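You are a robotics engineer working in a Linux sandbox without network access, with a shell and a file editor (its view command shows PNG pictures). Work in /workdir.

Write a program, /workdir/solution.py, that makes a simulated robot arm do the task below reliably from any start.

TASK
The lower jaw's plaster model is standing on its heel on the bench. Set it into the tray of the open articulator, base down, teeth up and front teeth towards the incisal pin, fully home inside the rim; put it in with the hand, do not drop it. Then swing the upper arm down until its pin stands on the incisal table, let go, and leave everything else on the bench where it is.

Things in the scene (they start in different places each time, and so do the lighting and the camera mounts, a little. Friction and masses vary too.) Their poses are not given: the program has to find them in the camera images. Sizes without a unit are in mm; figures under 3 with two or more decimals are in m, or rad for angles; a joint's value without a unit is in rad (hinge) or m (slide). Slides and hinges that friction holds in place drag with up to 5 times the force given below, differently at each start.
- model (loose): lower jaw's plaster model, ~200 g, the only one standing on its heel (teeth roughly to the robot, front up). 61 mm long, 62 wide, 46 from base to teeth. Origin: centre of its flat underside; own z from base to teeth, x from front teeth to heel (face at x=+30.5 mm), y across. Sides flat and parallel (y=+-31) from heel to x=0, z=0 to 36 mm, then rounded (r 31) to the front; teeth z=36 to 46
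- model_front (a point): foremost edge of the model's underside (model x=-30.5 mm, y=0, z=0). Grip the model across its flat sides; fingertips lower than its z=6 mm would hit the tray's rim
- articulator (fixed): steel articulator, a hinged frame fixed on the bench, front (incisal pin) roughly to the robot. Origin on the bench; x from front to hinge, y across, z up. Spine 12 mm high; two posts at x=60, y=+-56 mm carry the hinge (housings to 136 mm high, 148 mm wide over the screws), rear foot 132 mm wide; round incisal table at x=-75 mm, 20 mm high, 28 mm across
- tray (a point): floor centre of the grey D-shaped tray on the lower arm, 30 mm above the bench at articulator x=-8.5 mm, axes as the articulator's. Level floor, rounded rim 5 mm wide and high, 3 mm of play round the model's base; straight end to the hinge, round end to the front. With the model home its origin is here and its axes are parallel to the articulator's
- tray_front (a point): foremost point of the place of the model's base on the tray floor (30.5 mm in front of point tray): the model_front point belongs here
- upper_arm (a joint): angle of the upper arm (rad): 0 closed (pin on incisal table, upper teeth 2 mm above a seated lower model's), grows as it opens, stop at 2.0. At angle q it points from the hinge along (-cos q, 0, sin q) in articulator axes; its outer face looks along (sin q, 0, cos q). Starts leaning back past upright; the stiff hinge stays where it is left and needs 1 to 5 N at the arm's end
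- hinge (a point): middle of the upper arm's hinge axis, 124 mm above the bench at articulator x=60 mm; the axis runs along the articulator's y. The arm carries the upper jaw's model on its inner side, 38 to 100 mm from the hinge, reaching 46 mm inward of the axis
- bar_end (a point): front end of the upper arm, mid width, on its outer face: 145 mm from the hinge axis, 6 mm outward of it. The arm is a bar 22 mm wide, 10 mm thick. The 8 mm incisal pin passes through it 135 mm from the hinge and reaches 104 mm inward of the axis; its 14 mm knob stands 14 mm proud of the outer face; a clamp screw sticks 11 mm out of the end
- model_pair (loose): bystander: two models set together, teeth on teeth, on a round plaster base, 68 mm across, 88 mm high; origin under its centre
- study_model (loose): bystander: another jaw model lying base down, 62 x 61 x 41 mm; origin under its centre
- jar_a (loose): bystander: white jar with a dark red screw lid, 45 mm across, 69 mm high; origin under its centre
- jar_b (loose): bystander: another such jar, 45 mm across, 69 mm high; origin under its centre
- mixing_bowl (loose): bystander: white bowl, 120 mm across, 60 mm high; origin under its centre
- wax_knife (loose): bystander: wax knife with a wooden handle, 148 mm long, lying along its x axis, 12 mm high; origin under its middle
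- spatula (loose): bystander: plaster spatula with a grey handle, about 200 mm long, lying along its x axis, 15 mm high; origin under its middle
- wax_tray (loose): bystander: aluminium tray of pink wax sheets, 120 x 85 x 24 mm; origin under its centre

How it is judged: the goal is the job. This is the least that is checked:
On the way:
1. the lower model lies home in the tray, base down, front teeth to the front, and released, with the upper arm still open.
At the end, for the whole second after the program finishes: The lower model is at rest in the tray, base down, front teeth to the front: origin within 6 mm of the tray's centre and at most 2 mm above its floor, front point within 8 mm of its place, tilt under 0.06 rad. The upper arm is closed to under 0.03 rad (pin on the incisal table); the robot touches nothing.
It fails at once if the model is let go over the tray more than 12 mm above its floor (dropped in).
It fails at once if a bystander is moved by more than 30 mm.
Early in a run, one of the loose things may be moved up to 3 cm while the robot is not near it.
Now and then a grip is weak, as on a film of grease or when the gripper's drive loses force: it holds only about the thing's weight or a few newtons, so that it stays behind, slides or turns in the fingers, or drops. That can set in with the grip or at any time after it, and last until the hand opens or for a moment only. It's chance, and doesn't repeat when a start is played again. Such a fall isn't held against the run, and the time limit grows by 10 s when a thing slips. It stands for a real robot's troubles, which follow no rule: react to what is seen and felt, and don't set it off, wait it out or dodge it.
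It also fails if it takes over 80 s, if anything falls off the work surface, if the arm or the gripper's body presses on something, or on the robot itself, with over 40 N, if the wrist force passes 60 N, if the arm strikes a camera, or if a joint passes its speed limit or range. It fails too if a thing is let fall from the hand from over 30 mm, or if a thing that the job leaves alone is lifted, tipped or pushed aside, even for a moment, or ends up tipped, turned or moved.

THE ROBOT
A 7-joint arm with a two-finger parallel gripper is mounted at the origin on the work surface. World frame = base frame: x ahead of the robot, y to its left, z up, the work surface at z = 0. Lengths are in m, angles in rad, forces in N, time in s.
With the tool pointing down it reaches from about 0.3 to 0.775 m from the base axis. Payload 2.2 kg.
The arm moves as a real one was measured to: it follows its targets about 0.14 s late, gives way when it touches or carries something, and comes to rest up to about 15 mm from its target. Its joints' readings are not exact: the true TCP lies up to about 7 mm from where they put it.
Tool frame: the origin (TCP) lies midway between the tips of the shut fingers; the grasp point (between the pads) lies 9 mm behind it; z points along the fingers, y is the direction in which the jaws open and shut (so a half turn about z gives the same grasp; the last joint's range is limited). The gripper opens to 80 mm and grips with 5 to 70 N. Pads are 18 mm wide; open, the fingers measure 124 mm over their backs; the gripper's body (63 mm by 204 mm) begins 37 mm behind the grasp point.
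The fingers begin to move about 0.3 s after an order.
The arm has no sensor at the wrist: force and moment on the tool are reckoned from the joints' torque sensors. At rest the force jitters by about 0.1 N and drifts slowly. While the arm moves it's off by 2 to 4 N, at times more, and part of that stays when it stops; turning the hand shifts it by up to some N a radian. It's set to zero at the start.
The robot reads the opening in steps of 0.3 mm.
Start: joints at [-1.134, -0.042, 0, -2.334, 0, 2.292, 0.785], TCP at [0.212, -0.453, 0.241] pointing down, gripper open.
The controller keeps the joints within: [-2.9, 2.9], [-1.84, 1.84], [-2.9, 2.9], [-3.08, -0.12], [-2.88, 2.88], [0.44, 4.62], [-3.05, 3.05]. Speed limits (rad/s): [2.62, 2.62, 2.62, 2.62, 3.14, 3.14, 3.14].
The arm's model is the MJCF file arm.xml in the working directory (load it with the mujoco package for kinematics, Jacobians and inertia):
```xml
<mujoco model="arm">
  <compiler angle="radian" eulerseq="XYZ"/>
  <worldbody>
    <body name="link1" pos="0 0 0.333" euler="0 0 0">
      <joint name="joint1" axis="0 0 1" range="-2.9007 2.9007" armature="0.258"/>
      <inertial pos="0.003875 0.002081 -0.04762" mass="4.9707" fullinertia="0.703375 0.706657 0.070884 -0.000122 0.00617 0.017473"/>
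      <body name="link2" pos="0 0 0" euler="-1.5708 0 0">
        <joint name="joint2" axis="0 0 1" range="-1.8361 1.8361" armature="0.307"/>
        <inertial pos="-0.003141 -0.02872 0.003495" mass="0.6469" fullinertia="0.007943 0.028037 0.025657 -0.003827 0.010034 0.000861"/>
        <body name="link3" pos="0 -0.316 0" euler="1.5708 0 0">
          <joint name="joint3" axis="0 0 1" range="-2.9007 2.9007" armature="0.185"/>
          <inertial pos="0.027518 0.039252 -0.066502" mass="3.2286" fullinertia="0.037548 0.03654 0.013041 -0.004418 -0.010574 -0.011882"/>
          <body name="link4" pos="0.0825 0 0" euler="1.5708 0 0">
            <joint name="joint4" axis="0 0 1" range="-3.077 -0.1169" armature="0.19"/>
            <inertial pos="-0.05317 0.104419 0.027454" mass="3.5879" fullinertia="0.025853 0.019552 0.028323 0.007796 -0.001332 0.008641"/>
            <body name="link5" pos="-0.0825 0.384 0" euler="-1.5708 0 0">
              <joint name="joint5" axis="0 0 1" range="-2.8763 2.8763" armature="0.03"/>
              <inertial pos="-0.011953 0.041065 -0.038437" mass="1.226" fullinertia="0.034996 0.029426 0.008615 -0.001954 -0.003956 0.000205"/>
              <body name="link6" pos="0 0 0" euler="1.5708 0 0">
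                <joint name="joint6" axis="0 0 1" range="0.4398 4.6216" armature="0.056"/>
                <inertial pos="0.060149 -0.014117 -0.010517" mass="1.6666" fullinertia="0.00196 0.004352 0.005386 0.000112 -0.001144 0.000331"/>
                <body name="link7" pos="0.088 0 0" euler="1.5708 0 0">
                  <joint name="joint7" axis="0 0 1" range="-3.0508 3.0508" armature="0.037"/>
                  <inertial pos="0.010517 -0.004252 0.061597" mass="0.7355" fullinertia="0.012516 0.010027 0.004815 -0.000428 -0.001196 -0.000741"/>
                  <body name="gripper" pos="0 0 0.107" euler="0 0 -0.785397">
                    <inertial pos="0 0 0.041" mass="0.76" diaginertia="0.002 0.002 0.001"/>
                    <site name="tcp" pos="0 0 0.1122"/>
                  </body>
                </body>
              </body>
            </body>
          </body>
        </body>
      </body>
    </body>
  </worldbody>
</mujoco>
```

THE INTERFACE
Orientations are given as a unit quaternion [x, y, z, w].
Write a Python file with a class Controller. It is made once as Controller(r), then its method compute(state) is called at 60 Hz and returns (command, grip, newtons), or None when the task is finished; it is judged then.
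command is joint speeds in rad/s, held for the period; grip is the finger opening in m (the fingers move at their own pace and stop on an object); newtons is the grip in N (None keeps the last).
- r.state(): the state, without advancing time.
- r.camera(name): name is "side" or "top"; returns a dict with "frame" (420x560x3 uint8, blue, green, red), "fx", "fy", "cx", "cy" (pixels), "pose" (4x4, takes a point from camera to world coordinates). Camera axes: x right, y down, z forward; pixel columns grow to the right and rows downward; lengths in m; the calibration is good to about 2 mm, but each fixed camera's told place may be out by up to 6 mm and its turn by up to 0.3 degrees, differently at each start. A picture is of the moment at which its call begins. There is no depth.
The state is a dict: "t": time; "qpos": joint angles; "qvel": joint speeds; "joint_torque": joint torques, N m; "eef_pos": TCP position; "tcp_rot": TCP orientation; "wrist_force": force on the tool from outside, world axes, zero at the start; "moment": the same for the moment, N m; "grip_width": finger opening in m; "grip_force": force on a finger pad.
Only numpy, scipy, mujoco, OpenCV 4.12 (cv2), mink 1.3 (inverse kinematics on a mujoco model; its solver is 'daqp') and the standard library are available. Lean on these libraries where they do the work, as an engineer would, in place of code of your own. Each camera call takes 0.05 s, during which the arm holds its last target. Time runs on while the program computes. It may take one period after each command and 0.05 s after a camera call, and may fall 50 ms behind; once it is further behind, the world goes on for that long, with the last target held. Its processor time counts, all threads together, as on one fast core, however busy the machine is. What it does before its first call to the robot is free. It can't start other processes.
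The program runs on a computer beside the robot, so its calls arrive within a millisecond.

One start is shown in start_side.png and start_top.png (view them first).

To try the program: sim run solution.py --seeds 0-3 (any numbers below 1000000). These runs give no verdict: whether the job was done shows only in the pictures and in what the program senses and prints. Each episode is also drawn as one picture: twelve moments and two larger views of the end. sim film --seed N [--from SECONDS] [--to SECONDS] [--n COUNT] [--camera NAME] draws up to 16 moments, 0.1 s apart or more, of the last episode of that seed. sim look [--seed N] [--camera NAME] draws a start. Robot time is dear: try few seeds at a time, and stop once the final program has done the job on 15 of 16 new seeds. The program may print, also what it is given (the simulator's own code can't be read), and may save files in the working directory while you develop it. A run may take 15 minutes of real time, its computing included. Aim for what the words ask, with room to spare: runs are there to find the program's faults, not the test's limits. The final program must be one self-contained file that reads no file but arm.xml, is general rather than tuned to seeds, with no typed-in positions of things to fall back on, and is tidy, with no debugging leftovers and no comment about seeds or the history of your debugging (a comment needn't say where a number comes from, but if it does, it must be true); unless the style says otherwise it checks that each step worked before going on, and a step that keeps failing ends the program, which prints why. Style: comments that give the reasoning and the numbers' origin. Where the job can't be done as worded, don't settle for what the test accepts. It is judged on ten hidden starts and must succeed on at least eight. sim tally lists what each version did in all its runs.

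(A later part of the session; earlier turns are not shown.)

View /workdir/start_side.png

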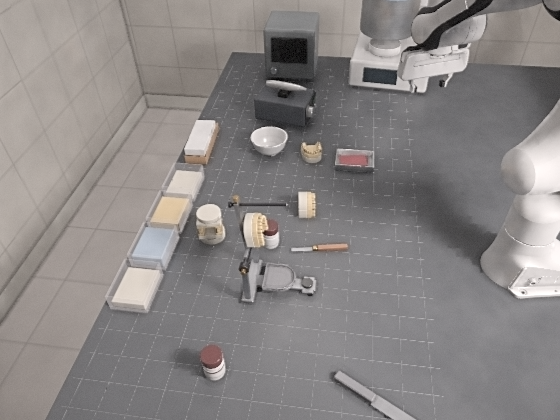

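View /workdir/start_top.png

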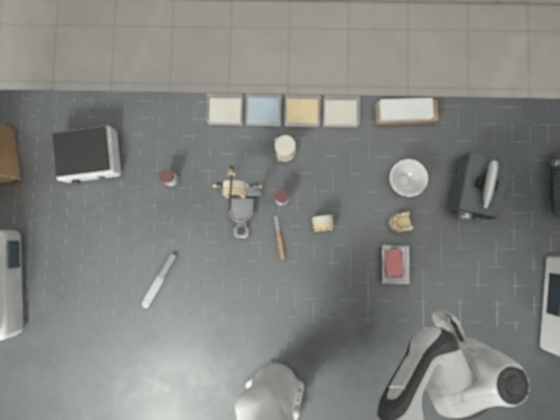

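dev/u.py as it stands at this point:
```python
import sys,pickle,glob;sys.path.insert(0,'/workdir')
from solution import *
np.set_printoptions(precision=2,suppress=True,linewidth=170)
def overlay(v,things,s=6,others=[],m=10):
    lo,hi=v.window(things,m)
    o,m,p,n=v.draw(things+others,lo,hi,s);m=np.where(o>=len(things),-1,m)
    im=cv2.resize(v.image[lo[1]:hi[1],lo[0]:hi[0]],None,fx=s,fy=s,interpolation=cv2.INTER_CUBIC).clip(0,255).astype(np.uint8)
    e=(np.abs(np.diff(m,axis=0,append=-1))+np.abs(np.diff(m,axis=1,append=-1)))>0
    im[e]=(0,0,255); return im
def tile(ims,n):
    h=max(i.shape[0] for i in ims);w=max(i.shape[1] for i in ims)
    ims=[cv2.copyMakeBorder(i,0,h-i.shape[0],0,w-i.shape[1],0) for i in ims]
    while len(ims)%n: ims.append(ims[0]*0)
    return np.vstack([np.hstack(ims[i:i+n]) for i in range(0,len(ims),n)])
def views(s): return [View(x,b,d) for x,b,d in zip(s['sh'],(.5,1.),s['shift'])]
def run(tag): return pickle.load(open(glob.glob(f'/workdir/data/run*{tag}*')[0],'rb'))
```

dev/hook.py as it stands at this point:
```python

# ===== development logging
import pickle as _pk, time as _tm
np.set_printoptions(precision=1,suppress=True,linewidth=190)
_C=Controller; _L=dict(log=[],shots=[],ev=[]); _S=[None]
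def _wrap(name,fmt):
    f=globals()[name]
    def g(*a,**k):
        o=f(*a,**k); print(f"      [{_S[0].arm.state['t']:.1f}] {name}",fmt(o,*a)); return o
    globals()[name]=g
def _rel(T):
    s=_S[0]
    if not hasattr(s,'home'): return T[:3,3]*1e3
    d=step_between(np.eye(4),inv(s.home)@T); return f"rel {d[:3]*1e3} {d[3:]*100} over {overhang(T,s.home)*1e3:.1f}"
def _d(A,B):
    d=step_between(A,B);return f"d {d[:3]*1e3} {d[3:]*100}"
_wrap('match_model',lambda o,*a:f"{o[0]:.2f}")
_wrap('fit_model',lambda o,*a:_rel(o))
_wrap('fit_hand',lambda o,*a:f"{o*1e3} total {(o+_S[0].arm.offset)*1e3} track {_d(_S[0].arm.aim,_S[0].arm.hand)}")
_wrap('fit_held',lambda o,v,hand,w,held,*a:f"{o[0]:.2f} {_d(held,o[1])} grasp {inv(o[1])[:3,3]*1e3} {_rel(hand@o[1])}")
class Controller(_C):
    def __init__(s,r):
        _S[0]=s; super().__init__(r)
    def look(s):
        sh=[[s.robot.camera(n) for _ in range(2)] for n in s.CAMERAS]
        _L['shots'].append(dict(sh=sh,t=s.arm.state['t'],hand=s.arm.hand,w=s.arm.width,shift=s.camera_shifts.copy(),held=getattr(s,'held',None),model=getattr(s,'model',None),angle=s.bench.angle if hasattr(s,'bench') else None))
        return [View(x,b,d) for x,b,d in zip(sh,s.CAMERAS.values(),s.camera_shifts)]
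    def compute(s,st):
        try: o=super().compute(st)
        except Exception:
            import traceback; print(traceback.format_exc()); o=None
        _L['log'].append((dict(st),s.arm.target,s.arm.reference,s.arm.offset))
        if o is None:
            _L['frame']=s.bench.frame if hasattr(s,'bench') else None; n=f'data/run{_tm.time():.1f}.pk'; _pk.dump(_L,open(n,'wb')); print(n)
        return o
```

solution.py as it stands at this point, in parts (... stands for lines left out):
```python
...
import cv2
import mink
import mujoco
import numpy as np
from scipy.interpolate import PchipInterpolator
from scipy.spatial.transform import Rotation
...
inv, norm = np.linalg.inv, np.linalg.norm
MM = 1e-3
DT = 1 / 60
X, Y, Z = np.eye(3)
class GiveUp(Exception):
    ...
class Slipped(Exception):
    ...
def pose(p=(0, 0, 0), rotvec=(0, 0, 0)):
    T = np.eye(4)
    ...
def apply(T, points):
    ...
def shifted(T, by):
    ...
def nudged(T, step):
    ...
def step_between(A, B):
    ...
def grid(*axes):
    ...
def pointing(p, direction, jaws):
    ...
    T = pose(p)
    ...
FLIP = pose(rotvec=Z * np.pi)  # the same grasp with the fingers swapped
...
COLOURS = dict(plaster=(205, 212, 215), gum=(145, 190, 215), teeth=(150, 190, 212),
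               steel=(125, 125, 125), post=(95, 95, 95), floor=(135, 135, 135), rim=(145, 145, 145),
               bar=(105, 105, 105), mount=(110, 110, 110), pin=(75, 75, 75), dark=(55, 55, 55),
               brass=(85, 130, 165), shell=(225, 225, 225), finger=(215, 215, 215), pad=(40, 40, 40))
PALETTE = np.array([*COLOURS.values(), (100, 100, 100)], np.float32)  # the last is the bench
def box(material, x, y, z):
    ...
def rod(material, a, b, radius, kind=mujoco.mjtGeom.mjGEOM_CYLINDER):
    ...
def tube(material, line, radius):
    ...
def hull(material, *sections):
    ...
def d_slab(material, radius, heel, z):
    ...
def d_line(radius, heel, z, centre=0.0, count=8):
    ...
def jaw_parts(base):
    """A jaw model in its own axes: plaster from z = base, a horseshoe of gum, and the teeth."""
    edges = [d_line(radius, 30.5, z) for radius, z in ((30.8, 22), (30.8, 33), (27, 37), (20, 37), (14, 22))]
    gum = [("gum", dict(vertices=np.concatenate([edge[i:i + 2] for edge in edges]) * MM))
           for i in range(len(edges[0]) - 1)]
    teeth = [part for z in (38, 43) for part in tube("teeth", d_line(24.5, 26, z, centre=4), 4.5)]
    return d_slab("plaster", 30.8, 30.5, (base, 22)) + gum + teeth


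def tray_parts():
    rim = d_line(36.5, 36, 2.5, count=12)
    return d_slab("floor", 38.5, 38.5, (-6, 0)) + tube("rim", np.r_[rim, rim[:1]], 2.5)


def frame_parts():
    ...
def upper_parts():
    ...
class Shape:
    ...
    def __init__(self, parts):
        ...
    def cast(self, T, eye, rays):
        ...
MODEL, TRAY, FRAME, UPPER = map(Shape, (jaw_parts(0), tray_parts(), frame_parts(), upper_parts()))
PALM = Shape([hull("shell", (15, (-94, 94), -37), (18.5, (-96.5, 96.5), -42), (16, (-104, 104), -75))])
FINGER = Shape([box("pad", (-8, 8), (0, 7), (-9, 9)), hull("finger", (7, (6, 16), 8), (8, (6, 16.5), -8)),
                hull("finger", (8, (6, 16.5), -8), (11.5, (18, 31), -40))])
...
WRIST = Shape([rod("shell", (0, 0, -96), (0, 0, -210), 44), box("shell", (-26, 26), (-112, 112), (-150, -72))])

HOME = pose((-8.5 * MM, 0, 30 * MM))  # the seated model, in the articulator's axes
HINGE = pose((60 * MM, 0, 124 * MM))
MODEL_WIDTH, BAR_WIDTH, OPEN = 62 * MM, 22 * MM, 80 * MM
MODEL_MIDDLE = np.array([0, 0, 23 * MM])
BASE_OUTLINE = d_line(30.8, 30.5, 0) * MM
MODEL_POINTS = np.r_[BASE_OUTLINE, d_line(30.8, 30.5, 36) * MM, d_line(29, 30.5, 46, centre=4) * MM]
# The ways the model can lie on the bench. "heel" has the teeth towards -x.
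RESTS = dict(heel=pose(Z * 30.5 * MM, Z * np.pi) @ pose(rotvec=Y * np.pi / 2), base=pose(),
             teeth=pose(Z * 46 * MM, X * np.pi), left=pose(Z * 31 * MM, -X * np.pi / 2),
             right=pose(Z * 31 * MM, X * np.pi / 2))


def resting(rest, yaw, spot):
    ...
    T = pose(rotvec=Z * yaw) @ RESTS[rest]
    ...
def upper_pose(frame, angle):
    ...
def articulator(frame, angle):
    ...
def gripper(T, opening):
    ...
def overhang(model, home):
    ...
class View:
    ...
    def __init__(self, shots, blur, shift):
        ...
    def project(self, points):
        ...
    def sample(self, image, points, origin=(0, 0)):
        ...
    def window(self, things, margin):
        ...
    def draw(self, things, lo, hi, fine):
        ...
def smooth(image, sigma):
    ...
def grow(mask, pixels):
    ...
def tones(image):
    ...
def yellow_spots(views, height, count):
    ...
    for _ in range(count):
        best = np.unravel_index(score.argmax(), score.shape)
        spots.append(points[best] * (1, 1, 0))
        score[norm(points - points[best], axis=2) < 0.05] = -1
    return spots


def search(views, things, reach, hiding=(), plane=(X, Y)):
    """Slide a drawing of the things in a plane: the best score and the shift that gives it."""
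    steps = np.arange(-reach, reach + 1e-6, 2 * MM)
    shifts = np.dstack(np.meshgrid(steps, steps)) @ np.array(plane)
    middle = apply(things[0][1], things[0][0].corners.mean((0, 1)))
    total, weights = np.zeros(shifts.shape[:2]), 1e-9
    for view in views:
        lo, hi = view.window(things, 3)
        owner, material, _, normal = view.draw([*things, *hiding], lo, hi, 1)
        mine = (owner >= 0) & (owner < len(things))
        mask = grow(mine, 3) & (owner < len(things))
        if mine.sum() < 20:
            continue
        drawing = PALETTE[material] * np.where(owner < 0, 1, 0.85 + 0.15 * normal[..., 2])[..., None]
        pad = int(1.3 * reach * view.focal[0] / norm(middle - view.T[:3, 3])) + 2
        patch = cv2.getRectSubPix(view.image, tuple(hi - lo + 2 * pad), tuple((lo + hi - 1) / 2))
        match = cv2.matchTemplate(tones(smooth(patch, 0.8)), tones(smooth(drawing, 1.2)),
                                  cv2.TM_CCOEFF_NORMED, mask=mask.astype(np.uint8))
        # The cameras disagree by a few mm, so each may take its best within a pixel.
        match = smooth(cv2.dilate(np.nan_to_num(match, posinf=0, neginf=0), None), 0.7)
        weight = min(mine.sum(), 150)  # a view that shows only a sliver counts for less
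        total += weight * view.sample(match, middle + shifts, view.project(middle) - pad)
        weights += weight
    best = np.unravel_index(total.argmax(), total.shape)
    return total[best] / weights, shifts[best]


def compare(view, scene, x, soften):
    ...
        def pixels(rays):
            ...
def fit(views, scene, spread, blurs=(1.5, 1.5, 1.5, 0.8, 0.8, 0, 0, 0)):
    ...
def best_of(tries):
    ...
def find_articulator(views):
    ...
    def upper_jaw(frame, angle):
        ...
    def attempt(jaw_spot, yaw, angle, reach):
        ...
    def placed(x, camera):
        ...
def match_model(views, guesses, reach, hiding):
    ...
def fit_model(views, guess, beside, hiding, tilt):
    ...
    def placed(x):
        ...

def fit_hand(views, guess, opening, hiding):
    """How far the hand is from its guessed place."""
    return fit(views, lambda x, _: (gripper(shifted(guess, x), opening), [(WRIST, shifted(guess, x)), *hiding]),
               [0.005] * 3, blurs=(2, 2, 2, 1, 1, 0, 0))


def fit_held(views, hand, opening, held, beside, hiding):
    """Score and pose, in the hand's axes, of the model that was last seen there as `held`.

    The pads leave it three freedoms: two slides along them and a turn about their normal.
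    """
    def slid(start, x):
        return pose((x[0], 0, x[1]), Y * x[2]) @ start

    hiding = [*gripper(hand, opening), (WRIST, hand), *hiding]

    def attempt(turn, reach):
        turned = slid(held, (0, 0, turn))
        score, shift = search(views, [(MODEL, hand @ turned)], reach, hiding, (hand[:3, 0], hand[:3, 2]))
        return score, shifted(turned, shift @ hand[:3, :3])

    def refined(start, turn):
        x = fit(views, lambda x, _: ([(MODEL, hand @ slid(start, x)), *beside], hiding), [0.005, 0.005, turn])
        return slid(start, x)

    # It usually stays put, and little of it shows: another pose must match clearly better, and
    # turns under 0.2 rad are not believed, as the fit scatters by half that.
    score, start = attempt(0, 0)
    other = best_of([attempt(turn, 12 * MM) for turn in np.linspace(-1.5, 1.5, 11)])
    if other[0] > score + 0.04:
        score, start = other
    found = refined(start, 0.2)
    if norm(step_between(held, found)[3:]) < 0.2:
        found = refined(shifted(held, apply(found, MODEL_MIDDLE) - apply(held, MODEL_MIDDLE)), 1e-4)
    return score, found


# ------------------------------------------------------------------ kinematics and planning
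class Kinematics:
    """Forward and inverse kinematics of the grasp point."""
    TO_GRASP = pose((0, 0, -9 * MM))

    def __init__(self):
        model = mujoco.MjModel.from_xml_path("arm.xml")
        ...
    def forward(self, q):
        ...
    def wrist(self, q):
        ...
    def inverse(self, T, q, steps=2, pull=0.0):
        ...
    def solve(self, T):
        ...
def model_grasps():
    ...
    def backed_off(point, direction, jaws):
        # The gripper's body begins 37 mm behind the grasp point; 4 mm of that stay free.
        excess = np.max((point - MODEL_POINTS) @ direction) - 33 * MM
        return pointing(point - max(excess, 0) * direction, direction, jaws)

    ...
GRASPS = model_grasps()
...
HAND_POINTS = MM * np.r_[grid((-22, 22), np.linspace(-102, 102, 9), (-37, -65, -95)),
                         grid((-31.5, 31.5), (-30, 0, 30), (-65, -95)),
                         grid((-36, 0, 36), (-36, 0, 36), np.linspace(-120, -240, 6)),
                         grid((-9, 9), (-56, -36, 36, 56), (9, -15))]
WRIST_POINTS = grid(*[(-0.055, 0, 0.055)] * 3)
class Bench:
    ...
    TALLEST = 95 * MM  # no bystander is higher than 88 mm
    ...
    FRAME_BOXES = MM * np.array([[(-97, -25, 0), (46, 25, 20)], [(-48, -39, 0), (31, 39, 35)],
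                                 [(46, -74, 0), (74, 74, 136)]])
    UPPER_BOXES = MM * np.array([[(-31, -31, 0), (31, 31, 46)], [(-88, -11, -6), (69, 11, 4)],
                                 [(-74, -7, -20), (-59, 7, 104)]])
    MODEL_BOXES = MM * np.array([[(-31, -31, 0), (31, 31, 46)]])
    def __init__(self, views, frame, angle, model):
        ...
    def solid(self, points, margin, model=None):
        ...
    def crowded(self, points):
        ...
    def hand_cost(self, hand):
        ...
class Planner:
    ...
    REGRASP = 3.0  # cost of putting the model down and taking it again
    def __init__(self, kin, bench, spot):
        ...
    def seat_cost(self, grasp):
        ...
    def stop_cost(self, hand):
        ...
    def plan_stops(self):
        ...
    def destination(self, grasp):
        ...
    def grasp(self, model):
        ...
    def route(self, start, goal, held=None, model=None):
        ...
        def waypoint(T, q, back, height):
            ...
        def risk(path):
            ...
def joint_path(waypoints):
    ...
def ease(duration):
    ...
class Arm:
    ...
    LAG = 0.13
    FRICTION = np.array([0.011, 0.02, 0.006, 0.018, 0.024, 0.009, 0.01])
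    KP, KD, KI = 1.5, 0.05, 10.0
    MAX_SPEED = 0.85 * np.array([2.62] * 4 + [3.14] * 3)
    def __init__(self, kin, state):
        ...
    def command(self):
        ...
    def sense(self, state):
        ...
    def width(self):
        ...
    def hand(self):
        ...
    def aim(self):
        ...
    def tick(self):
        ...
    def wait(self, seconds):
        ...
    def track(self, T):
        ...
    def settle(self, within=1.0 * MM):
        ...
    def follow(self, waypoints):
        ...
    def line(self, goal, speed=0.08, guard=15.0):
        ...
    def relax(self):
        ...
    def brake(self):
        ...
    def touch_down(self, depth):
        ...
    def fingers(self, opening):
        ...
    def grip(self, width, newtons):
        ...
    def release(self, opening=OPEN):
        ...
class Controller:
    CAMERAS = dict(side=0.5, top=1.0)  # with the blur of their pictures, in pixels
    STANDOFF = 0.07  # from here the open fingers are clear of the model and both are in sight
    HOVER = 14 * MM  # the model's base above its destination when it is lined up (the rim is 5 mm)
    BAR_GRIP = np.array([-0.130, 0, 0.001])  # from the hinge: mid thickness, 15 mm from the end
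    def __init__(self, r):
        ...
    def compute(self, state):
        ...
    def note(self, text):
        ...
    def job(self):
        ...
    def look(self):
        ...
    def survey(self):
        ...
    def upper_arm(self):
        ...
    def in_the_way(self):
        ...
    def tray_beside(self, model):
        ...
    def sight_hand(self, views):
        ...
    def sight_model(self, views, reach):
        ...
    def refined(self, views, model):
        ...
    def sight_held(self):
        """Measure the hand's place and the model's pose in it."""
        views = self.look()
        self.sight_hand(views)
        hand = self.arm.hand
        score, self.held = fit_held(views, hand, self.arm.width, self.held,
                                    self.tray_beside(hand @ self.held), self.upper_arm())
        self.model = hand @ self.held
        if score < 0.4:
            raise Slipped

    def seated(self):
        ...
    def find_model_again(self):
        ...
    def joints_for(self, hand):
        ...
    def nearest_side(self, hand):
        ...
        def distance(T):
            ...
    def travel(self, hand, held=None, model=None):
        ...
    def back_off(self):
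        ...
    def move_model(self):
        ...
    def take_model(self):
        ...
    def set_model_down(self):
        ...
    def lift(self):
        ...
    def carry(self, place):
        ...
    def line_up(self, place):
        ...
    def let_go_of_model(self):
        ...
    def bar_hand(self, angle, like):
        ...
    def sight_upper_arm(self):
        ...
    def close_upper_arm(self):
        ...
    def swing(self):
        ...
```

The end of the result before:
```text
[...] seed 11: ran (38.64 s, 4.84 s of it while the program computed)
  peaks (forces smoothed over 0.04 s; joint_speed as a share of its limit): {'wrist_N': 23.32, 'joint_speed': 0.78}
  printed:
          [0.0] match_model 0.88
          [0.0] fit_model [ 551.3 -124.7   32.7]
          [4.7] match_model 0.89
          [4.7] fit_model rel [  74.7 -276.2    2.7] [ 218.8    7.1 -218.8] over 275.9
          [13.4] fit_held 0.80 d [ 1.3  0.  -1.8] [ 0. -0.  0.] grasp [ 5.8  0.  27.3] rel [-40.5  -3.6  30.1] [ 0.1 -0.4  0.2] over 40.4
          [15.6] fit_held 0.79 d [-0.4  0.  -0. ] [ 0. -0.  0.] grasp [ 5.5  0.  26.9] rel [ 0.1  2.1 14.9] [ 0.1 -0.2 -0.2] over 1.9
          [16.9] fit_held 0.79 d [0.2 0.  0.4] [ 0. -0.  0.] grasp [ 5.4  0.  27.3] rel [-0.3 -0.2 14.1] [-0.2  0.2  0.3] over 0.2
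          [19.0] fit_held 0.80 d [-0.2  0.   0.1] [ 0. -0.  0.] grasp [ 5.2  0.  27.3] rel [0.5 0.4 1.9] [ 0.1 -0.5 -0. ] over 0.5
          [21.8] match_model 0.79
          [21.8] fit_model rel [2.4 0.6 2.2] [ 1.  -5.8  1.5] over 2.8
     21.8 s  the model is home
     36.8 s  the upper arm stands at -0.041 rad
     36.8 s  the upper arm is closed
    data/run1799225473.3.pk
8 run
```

```bash
cd /workdir/dev; cat > v9.py <<'E'
from u import *
ims=[]
for tag in('5358.9','5406.6','5242.5'):
    L=run(tag);F=L['frame'];s=L['shots'][-2];M=L['shots'][-1]['model'];V=views(s);e=L['shots'][-1]
    th=[(MODEL,F@HOME),(TRAY,F@HOME)]
    for v,t in((V[0],th),(V[1],th)):
        lo,hi=v.window(t,6);ims+=[overlay(v,t,10,m=6),cv2.resize(v.image[lo[1]:hi[1],lo[0]:hi[0]],None,fx=10,fy=10,interpolation=cv2.INTER_CUBIC).clip(0,255).astype(np.uint8)]
    ims.append(overlay(views(L['shots'][1])[1],th[1:]+[(FRAME,F)],7,m=0))
cv2.imwrite('/tmp/a.png',tile(ims,5))
E
python v9.py; cd ..; sim film --seed 6 --from 12 --to 16 --n 4
```

View /tmp/a.png

```text
picture: /workdir/pics/part_0_6.png
```

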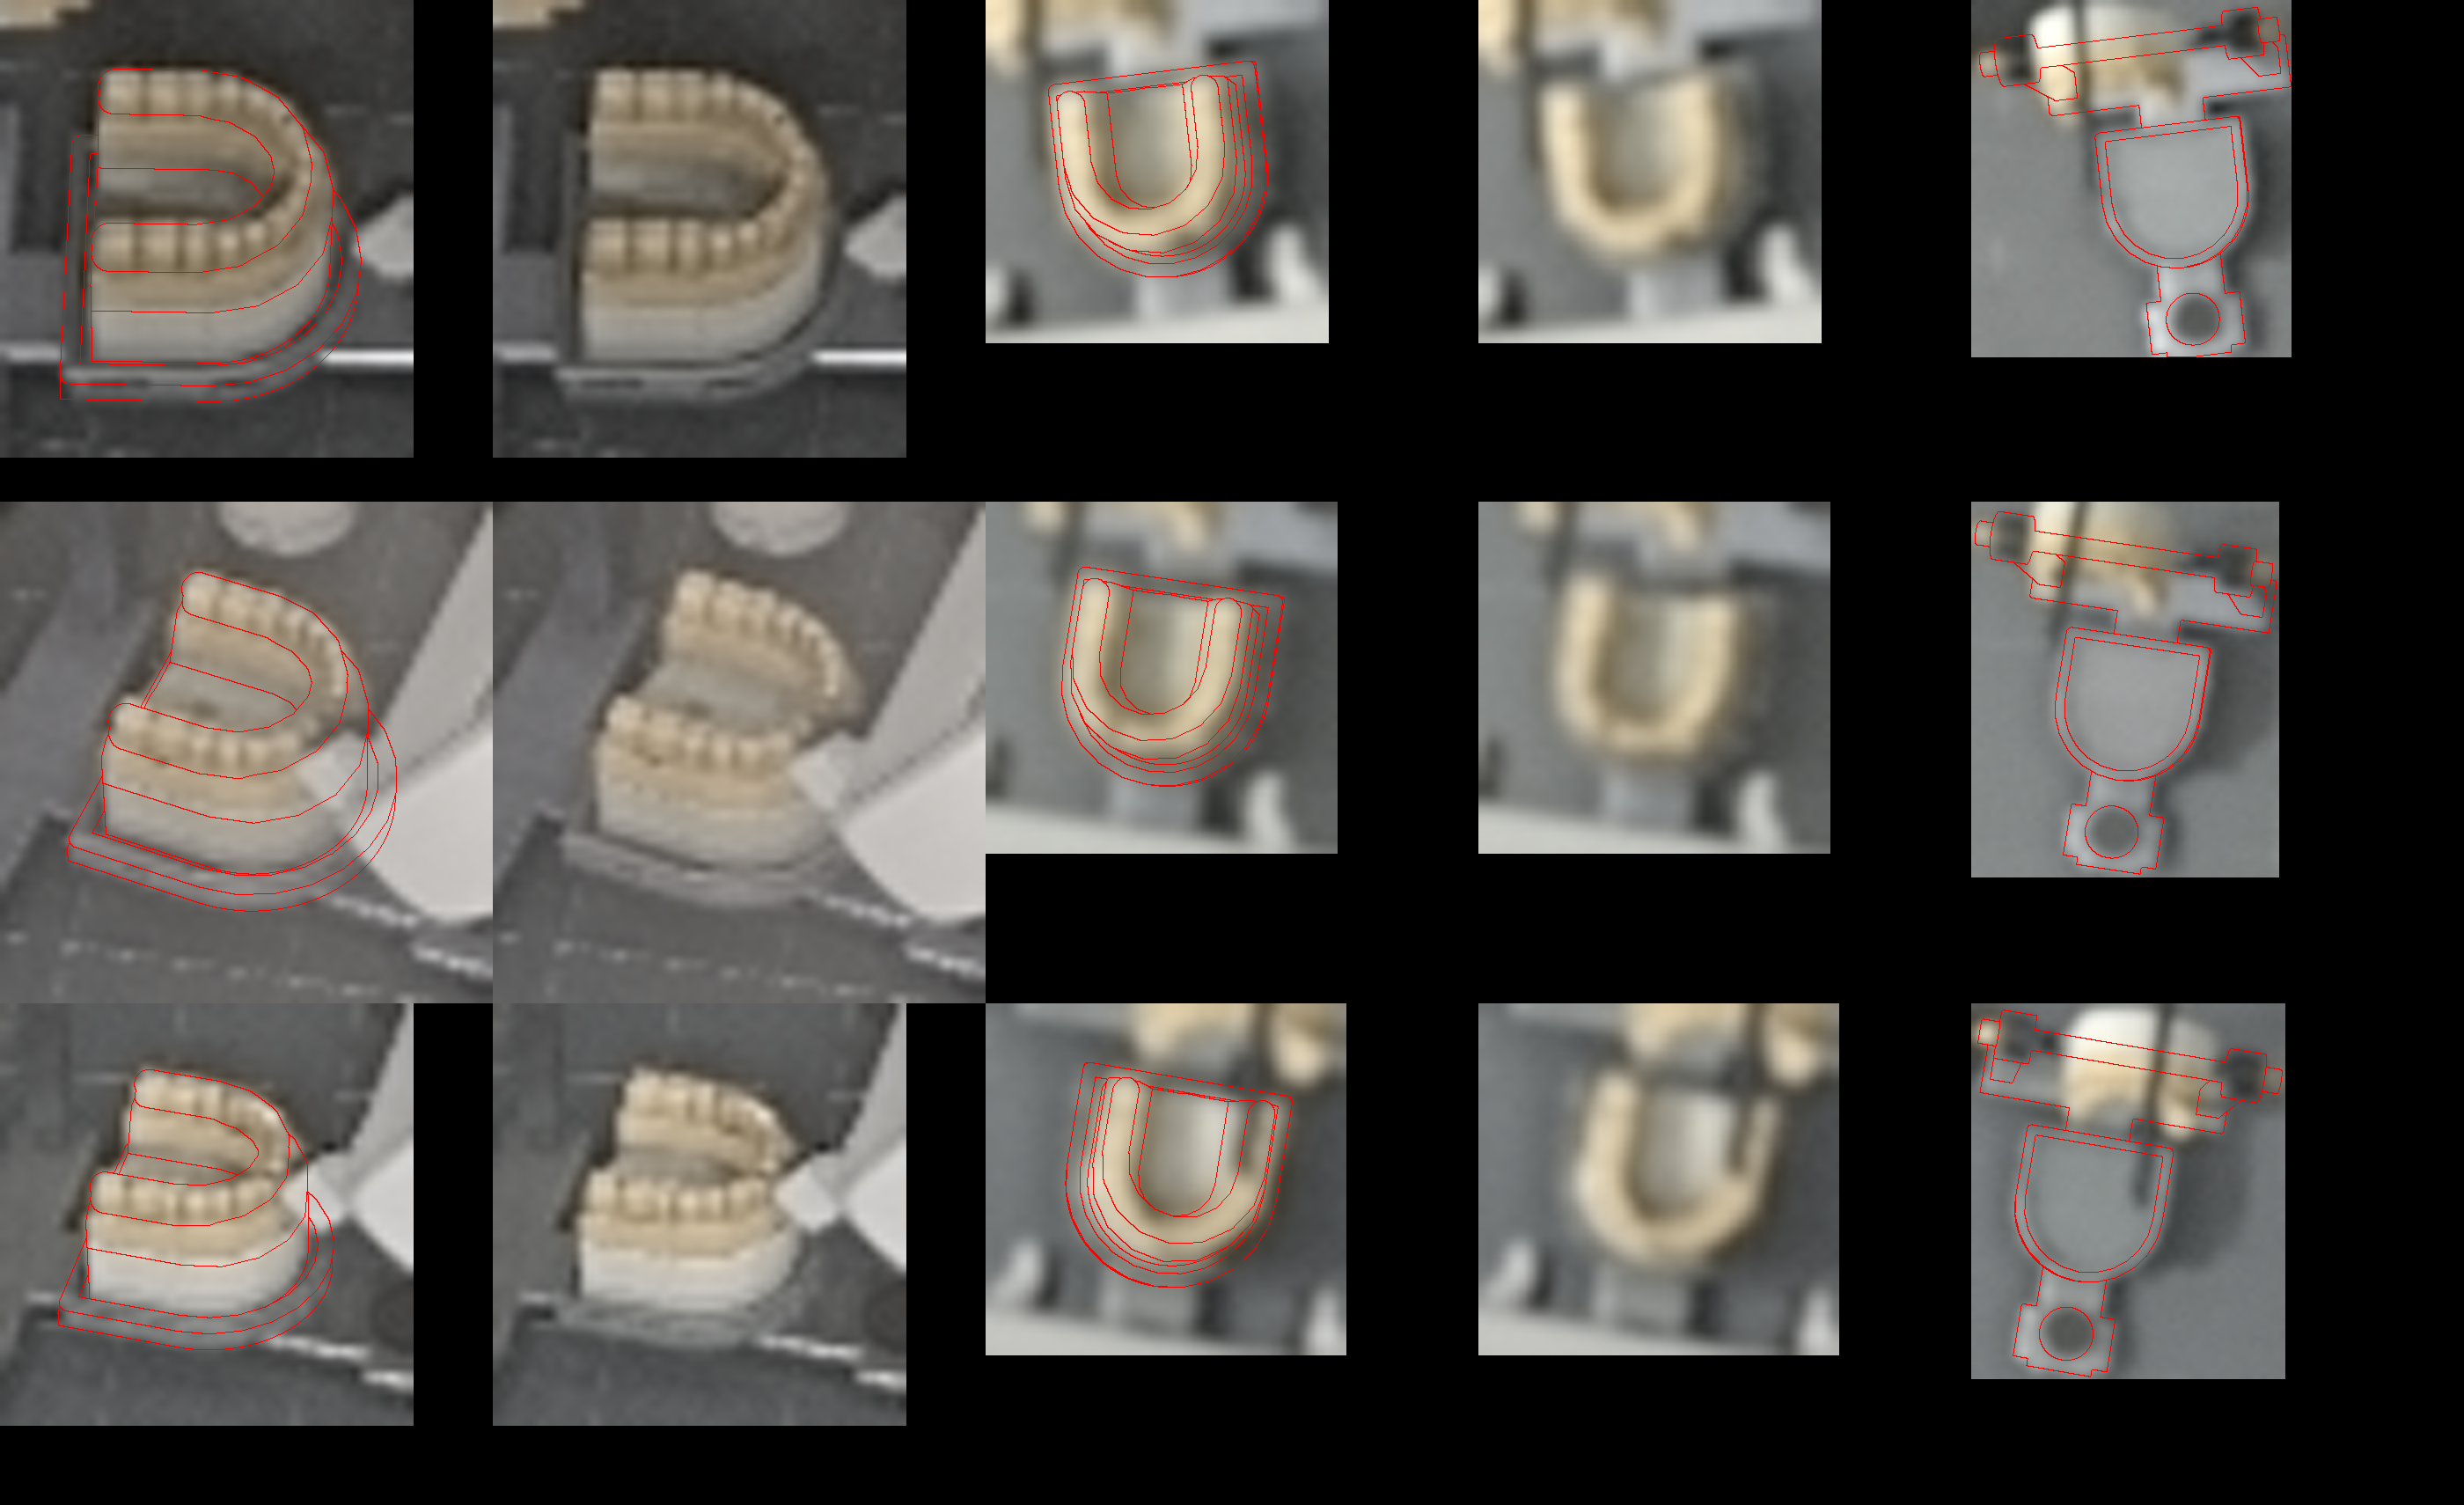

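```bash
cd /workdir/dev; cat > shape2.py <<'E'
import sys,pickle,glob,types
src=open('/workdir/solution.py').read().replace("        H += J.T","        ACC.append(np.log(np.abs(residual).mean()))\n        H += J.T")
S=types.ModuleType('solution');S.ACC=[];exec(src,S.__dict__);sys.modules['solution']=S
from u import *
from multiprocessing import Pool
p=dict(z1=22,zf=22,r2=30.8,z2=33,r3=27,z3=37,r4=20,r5=14,tr=24.5,th=26,tz=43,tt=4.5,tf=4,gf=0)
def parts(p,base=0):
    g=type('o',(),p)
    edges=[d_line(r,30.5,z,c) for r,z,c in((30.8,g.z1,0),(g.r2,g.z2,g.gf),(g.r3,g.z3,g.tf),(g.r4,g.z3,g.tf),(g.r5,g.z1,g.tf))]
    gum=[("gum",dict(vertices=np.concatenate([e[i:i+2] for e in edges])*MM)) for i in range(10)]
    teeth=[q for z in(38,g.tz) for q in tube("teeth",d_line(g.tr,g.th,z,centre=g.tf),g.tt)]
    return d_slab("plaster",30.8,30.5,(base,g.z1))+(d_slab("plaster",21,30.5,(20,g.zf)) if g.zf>g.z1 else [])+gum+teeth
fr=[]
for t in('5023.7','4974.9','4970.5','5240.5','5296.2','5242.5','5358.9','5355.4','5406.6','5473.3'):
    L=run(t);F=L['frame'];i=max(k for k,s in enumerate(L['shots']) if s['angle'] and s['angle']>1 and s['hand'][2,3]<.15 and s['w']>.07);s=L['shots'][i]
    hid=[*gripper(s['hand'],s['w']),(WRIST,s['hand']),(UPPER,upper_pose(F,s['angle']))]
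    fr.append([views(s),F@HOME,[(TRAY,F@HOME)],hid,'seat'])
    M=L['shots'][2]['model'];fr.append([views(L['shots'][1]),shifted(M,Z*(.0305-M[2,3])),[],hid[-1:],'heel'])
mv=lambda T,x:nudged(T,np.r_[x[0],x[1],0,0,0,x[2]])
def refit(a):
    k,p,T=a;f=fr[k];M=Shape(parts(p))
    # each camera places it for itself, at the known height
    out=[mv(t,fit([v],lambda x,_:([(M,mv(t,x)),*f[2]],f[3]),[.003,.003,.03],[0]*4)) for v,t in zip(f[0],T)]
    S.MODEL=M;return out,step_between(f[1],fit_model(f[0],f[1],f[2],f[3],.05 if f[4]=='seat' else .001))
def sc(a):
    k,p,T=a;f=fr[k];M=Shape(parts(p));S.ACC.clear()
    for v,t in zip(f[0],T): compare(v,lambda x:([(M,t),*f[2]],f[3]),np.zeros(1),0)
    return np.mean(S.ACC)
pool=Pool(4);Ts=[[f[1],f[1]] for f in fr]
def ref():
    global Ts
    r=pool.map(refit,[(k,p,Ts[k]) for k in range(len(fr))]);Ts=[x[0] for x in r];d=np.array([x[1] for x in r])*[1e3,1e3,1e3,100,100,100]
    print('seat',d[::2].mean(0),d[::2].std(0),'heel z',d[1::2,2].mean(),d[1::2,2].std(),flush=True)
score=lambda p:np.mean(pool.map(sc,[(k,p,Ts[k]) for k in range(len(fr))]))
ref()
for st in(1.5,1,1,.5,.5):
    best=score(p)
    for k in p:
        for sg in(1,-1):
            ok=False
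            while True:
                q=dict(p);q[k]+=sg*st;s=score(q)
                if s<best-5e-4: best,p,ok=s,q,True
                else:break
            if ok:break
    print(round(best,4),p);ref()
E
OMP_NUM_THREADS=1 python shape2.py
```

View /workdir/pics/part_0_6.png

```text
seat [ 0.96 -0.    1.28  0.42 -3.01  1.18] [1.13 0.8  1.35 1.68 3.12 2.43] heel z 2.8409489437616053 2.3639854797131252
1.0247 {'z1': 23.5, 'zf': 22, 'r2': 32.3, 'z2': 36.0, 'r3': 25.5, 'z3': 34.0, 'r4': 20, 'r5': 14, 'tr': 24.5, 'th': 26, 'tz': 43, 'tt': 4.5, 'tf': 2.5, 'gf': 1.5}
seat [ 1.26  0.07  0.92  0.76 -2.61  1.07] [1.11 0.79 1.22 1.53 2.86 2.27] heel z 2.52383267767497 2.3294008383732705
0.9771 {'z1': 24.5, 'zf': 22, 'r2': 32.3, 'z2': 36.0, 'r3': 25.5, 'z3': 35.0, 'r4': 19, 'r5': 15, 'tr': 24.5, 'th': 26, 'tz': 43, 'tt': 4.5, 'tf': 1.5, 'gf': 1.5}
seat [ 1.43 -0.09  0.54  0.55 -2.5   0.85] [0.95 0.82 1.3  1.3  2.21 2.13] heel z 2.461160703832313 2.3061932657878956
0.966 {'z1': 24.5, 'zf': 22, 'r2': 32.3, 'z2': 36.0, 'r3': 25.5, 'z3': 34.0, 'r4': 19, 'r5': 15, 'tr': 24.5, 'th': 26, 'tz': 43, 'tt': 4.5, 'tf': 1.5, 'gf': 0.5}
seat [ 1.51  0.04  0.61  0.55 -2.37  0.57] [0.99 0.8  1.19 1.25 2.72 1.89] heel z 2.384458708781925 2.3093303696585044
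0.9566 {'z1': 24.5, 'zf': 22, 'r2': 32.3, 'z2': 36.0, 'r3': 25.5, 'z3': 34.0, 'r4': 19, 'r5': 15, 'tr': 24.0, 'th': 26, 'tz': 43.5, 'tt': 4.5, 'tf': 1.0, 'gf': 0.5}
seat [ 1.46 -0.27  0.56 -0.54 -2.24  0.32] [0.92 0.68 1.15 1.44 2.63 2.06] heel z 2.419226929710846 2.318615851124238
0.9511 {'z1': 25.0, 'zf': 22, 'r2': 32.3, 'z2': 36.0, 'r3': 25.5, 'z3': 34.0, 'r4': 19, 'r5': 15, 'tr': 24.0, 'th': 26, 'tz': 43.5, 'tt': 4.5, 'tf': 1.0, 'gf': 0.5}
seat [ 1.42 -0.26  0.54 -0.59 -2.11  0.34] [0.9  0.71 1.15 1.52 2.6  1.86] heel z 2.3830067919630396 2.2567052155805807
```

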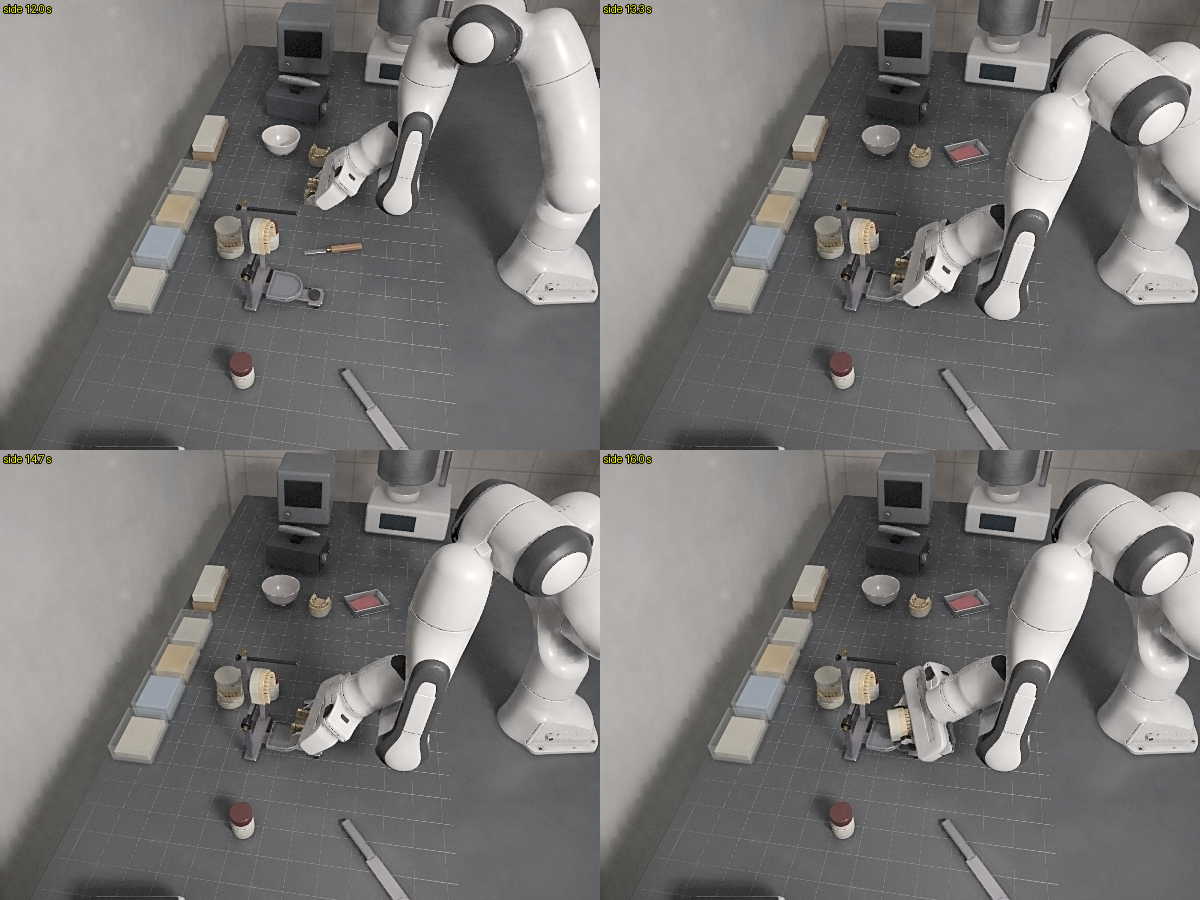

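```bash
cd /workdir; python - <<'E'
s=open('solution.py').read()
a=s.index('    edges = [d_line');b=s.index('def tray_parts')
s=s[:a]+'''    edges = [d_line(radius, 30.5, z) for radius, z in ((30.8, 24.5), (31.8, 36), (19, 35), (15, 24.5))]
    gum = [("gum", dict(vertices=np.concatenate([edge[i:i + 2] for edge in edges]) * MM))
           for i in range(len(edges[0]) - 1)]
    teeth = [part for z in (38, 43.3) for part in tube("teeth", d_line(24, 26, z, centre=1), 4.5)]
    return d_slab("plaster", 30.8, 30.5, (base, 24.5)) + gum + teeth


'''+s[b:]
s=s.replace("d_line(29, 30.5, 46, centre=4)","d_line(28.5, 30.5, 46, centre=1)").replace("4 mm of that stay free","3 mm of that stay free").replace("- 33 * MM","- 34 * MM")
s=s.replace("hiding=(), plane=(X, Y)):","hiding=()):").replace("in a plane: the best","over the bench: the best").replace("@ np.array(plane)","@ np.array([X, Y])")
a=s.index('def fit_held');b=s.index('# ------------------------------------------------------------------ kinematics')
s=s[:a]+'''def yellow_misfit(views, windows, things):
    """Share of the yellow pattern in the windows that a drawing of the things fails to explain."""
    missed = total = 0.0
    for view, (lo, hi) in zip(views, windows):
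        seen = tones(view.image[lo[1]:hi[1], lo[0]:hi[0]])[..., 1].ravel()
        drawn = smooth(tones(PALETTE[view.draw(things, lo, hi, 1)[1]])[..., 1], np.hypot(view.blur, 1.8)).ravel()
        total += seen.var()
        missed += seen.var() * (1 - max(np.nan_to_num(np.corrcoef(seen, drawn)[0, 1]), 0) ** 2)
    return missed / total


def fit_held(views, hand, opening, held, beside, hiding):
    """Pose, in the hand's axes, of the model that was last seen there as `held`.

    The pads leave it three freedoms: two slides along them and a turn about their normal.
    Little of it shows and that is often in shadow, so the coarse search goes by yellow alone.
    """
    def slid(start, x):
        return pose((x[0], 0, x[1]), Y * x[2]) @ start

    def misfit(x):
        return yellow_misfit(views, windows, [(MODEL, hand @ slid(held, x)), *hiding]), x

    def descend(best, turn):
        for size in (6 * MM, 6 * MM, 3 * MM):
            for step in np.diag([size, size, turn])[:3 if turn else 2]:
                best = min(best, misfit(best[1] + step), misfit(best[1] - step), key=lambda t: t[0])
        return best

    def refined(start, turn):
        x = fit(views, lambda x, _: ([(MODEL, hand @ slid(start, x)), *beside], hiding), [0.005, 0.005, turn])
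        return slid(start, x)

    hiding = [*gripper(hand, opening), (WRIST, hand), *hiding]
    windows = [view.window([(MODEL, hand @ held)], 6) for view in views]
    # It usually stays put, so a slide or a turn is only believed if it explains clearly more.
    unmoved = misfit(np.zeros(3))
    level = descend(unmoved, 0)
    turned = descend(min((misfit(Z * turn) for turn in np.linspace(-1.5, 1.5, 6)), key=lambda t: t[0]), 0.15)
    global DBG;DBG=np.r_[unmoved[0],level[0],turned[0],level[1][:2]*1e3,turned[1]*[1e3,1e3,1]]
    if turned[0] < 0.7 * level[0] and abs(turned[1][2]) > 0.2:
        return refined(slid(held, turned[1]), 0.1)
    return refined(slid(held, level[1]) if level[0] < 0.7 * unmoved[0] else held, 1e-4)


'''+s[b:]
s=s.replace('''        score, self.held = fit_held(views, hand, self.arm.width, self.held,
                                    self.tray_beside(hand @ self.held), self.upper_arm())
        self.model = hand @ self.held
        if score < 0.4:
            raise Slipped
''','''        self.held = fit_held(views, hand, self.arm.width, self.held,
                             self.tray_beside(hand @ self.held), self.upper_arm())
        self.model = hand @ self.held
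''')
open('solution.py','w').write(s)
s=open('dev/hook.py').read()
s=s.replace('''f"{o[0]:.2f} {_d(held,o[1])} grasp {inv(o[1])[:3,3]*1e3} {_rel(hand@o[1])}"''','''f"{_d(held,o)} grasp {inv(o)[:3,3]*1e3} {_rel(hand@o)} {np.array2string(globals().get('DBG',np.zeros(0)),precision=2)}"''')
s=s.replace("        if o is None:","        if o is None or (st['t']>78 and not _L.get('d')):\n            _L['d']=1")
open('dev/hook.py','w').write(s)
E
cat > dev/v10.py <<'E'
from u import *
import solution as S,time
from multiprocessing import Pool
def one(t):
    L=run(t);F=L['frame'];out=[]
    idx=[k for k,s in enumerate(L['shots']) if .058<s['w']<.064 and s['hand'][2,3]<.12 and s['angle']>1]
    held=L['shots'][idx[0]]['held']
    for n,k in enumerate((idx[0],idx[-1])):
        s=L['shots'][k];V=views(s);up=[(UPPER,upper_pose(F,s['angle']))];h=shifted(s['hand'],fit_hand(V,s['hand'],s['w'],up))
        for d in(0,-.35,.35,-.8,.8) if n==0 else (0,):
            t0=time.time();H=fit_held(V,h,s['w'],pose(rotvec=Y*d)@held,[(TRAY,F@HOME)],up)
            out.append(f"{t} {n} {d:5.2f} {S.DBG} -> {(inv(H)-inv(held))[[0,2],3]*1e3} {step_between(held,H)[4]:.2f}"+(f" REL {(inv(F@HOME)@h@H)[:3,3]*1e3} {time.time()-t0:.2f}" if n else ''))
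    return '\n'.join(out)
print('\n'.join(Pool(4).map(one,sys.argv[1:])))
E
cd dev; OMP_NUM_THREADS=1 python v10.py 5023.7 4974.9 4970.5 5240.5 5296.2 5242.5 5358.9 5355.4 5406.6 5473.3
python -c "
from u import *
L=run('5296.2');print([(round(l[0]['t'],2),round(l[0]['grip_width']*1e3,1),round(l[0]['grip_force'],1),round(l[0]['eef_pos'][2]*1e3)) for l in L['log'] if 8<l[0]['t']<11][::6])"
```

```text
5023.7 0  0.00 [0.12 0.11 0.11 0.   3.   0.   3.   0.15] -> [-3.69  3.55] 0.00
5023.7 0 -0.35 [0.18 0.16 0.13 3.   6.   0.   3.   0.6 ] -> [-0.23  0.74] -0.35
5023.7 0  0.35 [ 0.12  0.12  0.12  0.    0.    0.    0.   -0.  ] -> [-3.53 -0.76] 0.35
5023.7 0 -0.80 [0.31 0.28 0.17 3.   6.   0.   0.   1.2 ] -> [-4.47  2.96] 0.13
5023.7 0  0.80 [ 0.19  0.18  0.13 -3.    0.   -0.   -0.   -0.45] -> [-0.93 -5.03] 0.80
5023.7 1  0.00 [0.14 0.13 0.13 3.   3.   0.   0.   0.15] -> [-3.72  1.13] 0.00 REL [ 0.52 -0.25  4.28] 0.70
4974.9 0  0.00 [ 0.22  0.19  0.21  3.   -3.    6.    0.   -0.45] -> [3.46 0.18] -0.00
4974.9 0 -0.35 [ 0.23  0.21  0.19  3.   -3.    3.   -3.    0.3 ] -> [2.37 3.29] -0.35
4974.9 0  0.35 [ 0.25  0.2   0.19  0.   -9.    0.   -6.   -0.15] -> [ 4.98 -2.16] 0.35
4974.9 0 -0.80 [ 0.26  0.22  0.2   6.    3.    0.   -6.    1.05] -> [3.49 6.73] -0.80
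4974.9 0  0.80 [ 0.27  0.24  0.2  -3.   -6.    3.   -3.   -0.9 ] -> [ 4.55 -0.66] 0.80
4974.9 1  0.00 [ 0.21  0.21  0.21  0.   -3.    3.   -3.   -0.  ] -> [3.32 1.  ] -0.00 REL [0.72 0.12 1.3 ] 0.83
4970.5 0  0.00 [ 0.17  0.17  0.17 -3.    0.    0.    0.   -0.15] -> [-1.07  0.99] 0.00
4970.5 0 -0.35 [0.26 0.26 0.26 0.   0.   0.   0.   0.15] -> [-0.61  0.57] -0.35
4970.5 0  0.35 [ 0.18  0.17  0.16 -3.   -3.   -0.   -0.   -0.45] -> [ 0.45 -2.15] 0.35
4970.5 0 -0.80 [0.36 0.35 0.31 0.   6.   0.   0.   0.6 ] -> [-3.34  2.82] -0.80
4970.5 0  0.80 [ 0.26  0.23  0.19 -6.   -3.   -0.   -0.   -0.9 ] -> [ 0.64 -3.63] 0.80
4970.5 1  0.00 [0.12 0.11 0.11 0.   3.   0.   0.   0.15] -> [-1.32  1.44] 0.00 REL [ 0.87 -0.64  0.3 ] 0.68
5240.5 0  0.00 [ 0.25  0.16  0.16  6.   -3.    3.   -6.    0.45] -> [5.61 2.63] -0.00
5240.5 0 -0.35 [ 0.26  0.18  0.16  9.   -3.    6.   -6.    0.45] -> [5.15 4.17] -0.35
5240.5 0  0.35 [ 0.24  0.17  0.17  3.   -6.    3.   -9.    0.15] -> [6.28 0.28] 0.35
5240.5 0 -0.80 [ 0.26  0.19  0.17  9.    3.    0.   -9.    1.35] -> [6.54 7.55] -0.80
5240.5 0  0.80 [ 0.23  0.18  0.18  0.   -6.    0.   -6.   -0.15] -> [ 6.08 -0.03] 0.80
5240.5 1  0.00 [ 0.23  0.18  0.18  3.   -6.    6.   -3.   -0.15] -> [6.11 1.  ] -0.00 REL [ 0.31 -0.19  3.11] 0.86
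5296.2 0  0.00 [ 0.15  0.13  0.13 -6.    0.   -6.    0.   -0.  ] -> [-3.18  0.07] -0.00
5296.2 0 -0.35 [ 0.18  0.16  0.16 -3.    3.   -6.    0.    0.3 ] -> [-2.48  2.78] -0.35
5296.2 0  0.35 [ 0.16  0.13  0.12 -6.    0.   -6.   -0.   -0.45] -> [-1.43 -4.24] 0.35
5296.2 0 -0.80 [ 0.24  0.19  0.16 -3.    6.   -6.    0.    0.75] -> [1.36 4.23] -0.80
5296.2 0  0.80 [ 0.25  0.18  0.13 -9.   -3.   -6.   -0.   -0.9 ] -> [-2.14 -4.09] 0.80
5296.2 1  0.00 [ 0.2   0.16  0.15 -3.    6.   -6.    3.    0.3 ] -> [-3.11  1.06] -0.00 REL [0.56 0.16 3.42] 0.73
5242.5 0  0.00 [ 0.13  0.13  0.13  0.    0.    0.    0.   -0.  ] -> [0.06 1.56] 0.00
5242.5 0 -0.35 [0.14 0.14 0.14 0.   3.   0.   0.   0.3 ] -> [0.03 4.6 ] -0.35
5242.5 0  0.35 [ 0.15  0.14  0.13 -3.   -3.   -0.   -0.   -0.3 ] -> [ 1.48 -2.53] 0.35
5242.5 0 -0.80 [0.21 0.17 0.14 3.   6.   0.   0.   0.75] -> [3.32 9.88] -0.80
5242.5 0  0.80 [ 0.22  0.19  0.13 -6.   -3.    0.    0.   -0.75] -> [0.14 1.43] 0.02
5242.5 1  0.00 [ 0.13  0.13  0.13  0.    0.    0.    0.   -0.  ] -> [-0.04  1.64] -0.00 REL [ 0.64 -0.25  1.09] 0.76
5358.9 0  0.00 [ 0.19  0.17  0.17  0.   -3.    3.   -3.   -0.15] -> [ 2.84 -0.03] 0.00
5358.9 0 -0.35 [ 0.2   0.18  0.17  3.   -3.    0.   -3.    0.45] -> [2.02 3.6 ] -0.35
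5358.9 0  0.35 [ 0.22  0.18  0.18  0.   -6.    0.   -6.   -0.15] -> [ 4.85 -3.33] 0.35
5358.9 0 -0.80 [ 0.24  0.23  0.17  6.    3.    0.   -3.    0.9 ] -> [-0.4  4.3] -0.80
5358.9 0  0.80 [ 0.26  0.22  0.18 -3.   -6.    0.   -6.   -0.6 ] -> [ 6.86 -3.1 ] 0.80
5358.9 1  0.00 [ 0.21  0.2   0.2   0.   -3.    0.   -3.   -0.  ] -> [ 2.56 -0.12] 0.00 REL [1.05 0.34 2.7 ] 0.79
5355.4 0  0.00 [0.13 0.13 0.13 0.   0.   0.   0.   0.15] -> [-0.92  4.1 ] 0.00
5355.4 0 -0.35 [0.16 0.14 0.13 3.   3.   0.   0.   0.6 ] -> [0.99 6.76] -0.35
5355.4 0  0.35 [ 0.13  0.13  0.13  0.    0.    0.    0.   -0.15] -> [-0.1  -0.71] 0.35
5355.4 0 -0.80 [0.22 0.18 0.14 0.   9.   0.   0.   1.05] -> [3.51 9.62] -0.80
5355.4 0  0.80 [ 0.18  0.17  0.13 -3.    0.   -0.   -0.   -0.6 ] -> [ 0.26 -3.11] 0.80
5355.4 1  0.00 [ 0.15  0.14  0.14  0.    3.   -3.    0.    0.45] -> [0.78 3.06] 0.00 REL [ 0.74 -0.43  2.23] 0.68
5406.6 0  0.00 [ 0.15  0.13  0.13  3.   -3.    3.    0.   -0.15] -> [ 3.31 -0.12] 0.00
5406.6 0 -0.35 [0.17 0.14 0.13 6.   0.   3.   0.   0.15] -> [2.49 3.61] -0.35
5406.6 0  0.35 [ 0.16  0.13  0.13  0.   -6.    0.   -6.   -0.  ] -> [ 4.59 -3.21] 0.35
5406.6 0 -0.80 [0.2  0.17 0.14 6.   6.   3.   0.   0.6 ] -> [2.45 4.85] -0.80
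5406.6 0  0.80 [ 0.2   0.19  0.13 -3.   -3.    3.    0.   -0.9 ] -> [ 3.3  -0.03] 0.04
5406.6 1  0.00 [ 0.2   0.18  0.19  3.   -3.    0.   -6.    0.3 ] -> [ 2.94 -0.08] -0.00 REL [ 0.49 -0.05  3.21] 0.80
5473.3 0  0.00 [ 0.17  0.15  0.15  3.   -3.    0.   -6.    0.3 ] -> [ 2.12 -0.24] -0.00
5473.3 0 -0.35 [ 0.18  0.16  0.15  3.    0.    3.   -3.    0.3 ] -> [1.43 3.37] -0.35
5473.3 0  0.35 [ 0.19  0.15  0.15  0.   -6.    0.   -6.   -0.15] -> [ 4.07 -2.99] 0.35
5473.3 0 -0.80 [ 0.22  0.19  0.16  6.    3.    0.   -6.    1.05] -> [3.66 8.45] -0.80
5473.3 0  0.80 [ 0.22  0.19  0.15 -3.   -9.    3.   -3.   -0.75] -> [ 4.24 -1.03] 0.80
5473.3 1  0.00 [ 0.16  0.16  0.16  3.    0.    0.   -6.    0.3 ] -> [ 1.5  -0.27] -0.00 REL [0.56 0.37 1.78] 0.85
[(8.02, 80.0, 0.0, 30), (8.12, 80.0, 0.0, 30), (8.22, 80.0, 0.0, 30), (8.32, 80.0, 0.0, 30), (8.42, 80.0, 0.0, 30), (8.52, 79.7, 0.0, 30), (8.62, 72.2, 0.0, 30), (8.72, 62.6, 5.6, 30), (8.82, 61.7, 59.7, 30), (8.92, 61.4, 45.0, 30), (9.02, 62.0, 6.1, 30), (9.12, 62.0, 5.8, 30), (9.22, 62.0, 5.8, 30), (9.32, 62.0, 5.8, 31), (9.42, 62.0, 5.8, 36), (9.52, 59.9, 6.0, 44), (9.62, 54.4, 5.8, 54), (9.72, 41.9, 3.9, 61), (9.82, 25.9, 8.5, 68), (9.92, 8.7, 8.2, 69), (10.02, 4.4, 5.9, 70), (10.12, 10.8, 5.7, 69), (10.22, 19.5, 5.7, 68), (10.32, 24.4, 5.8, 67), (10.42, 27.4, 6.3, 67), (10.52, 28.5, 12.4, 66), (10.62, 29.4, 19.1, 66), (10.72, 32.9, 14.9, 66), (10.82, 33.2, 14.8, 66), (10.92, 33.2, 14.7, 66)]
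```

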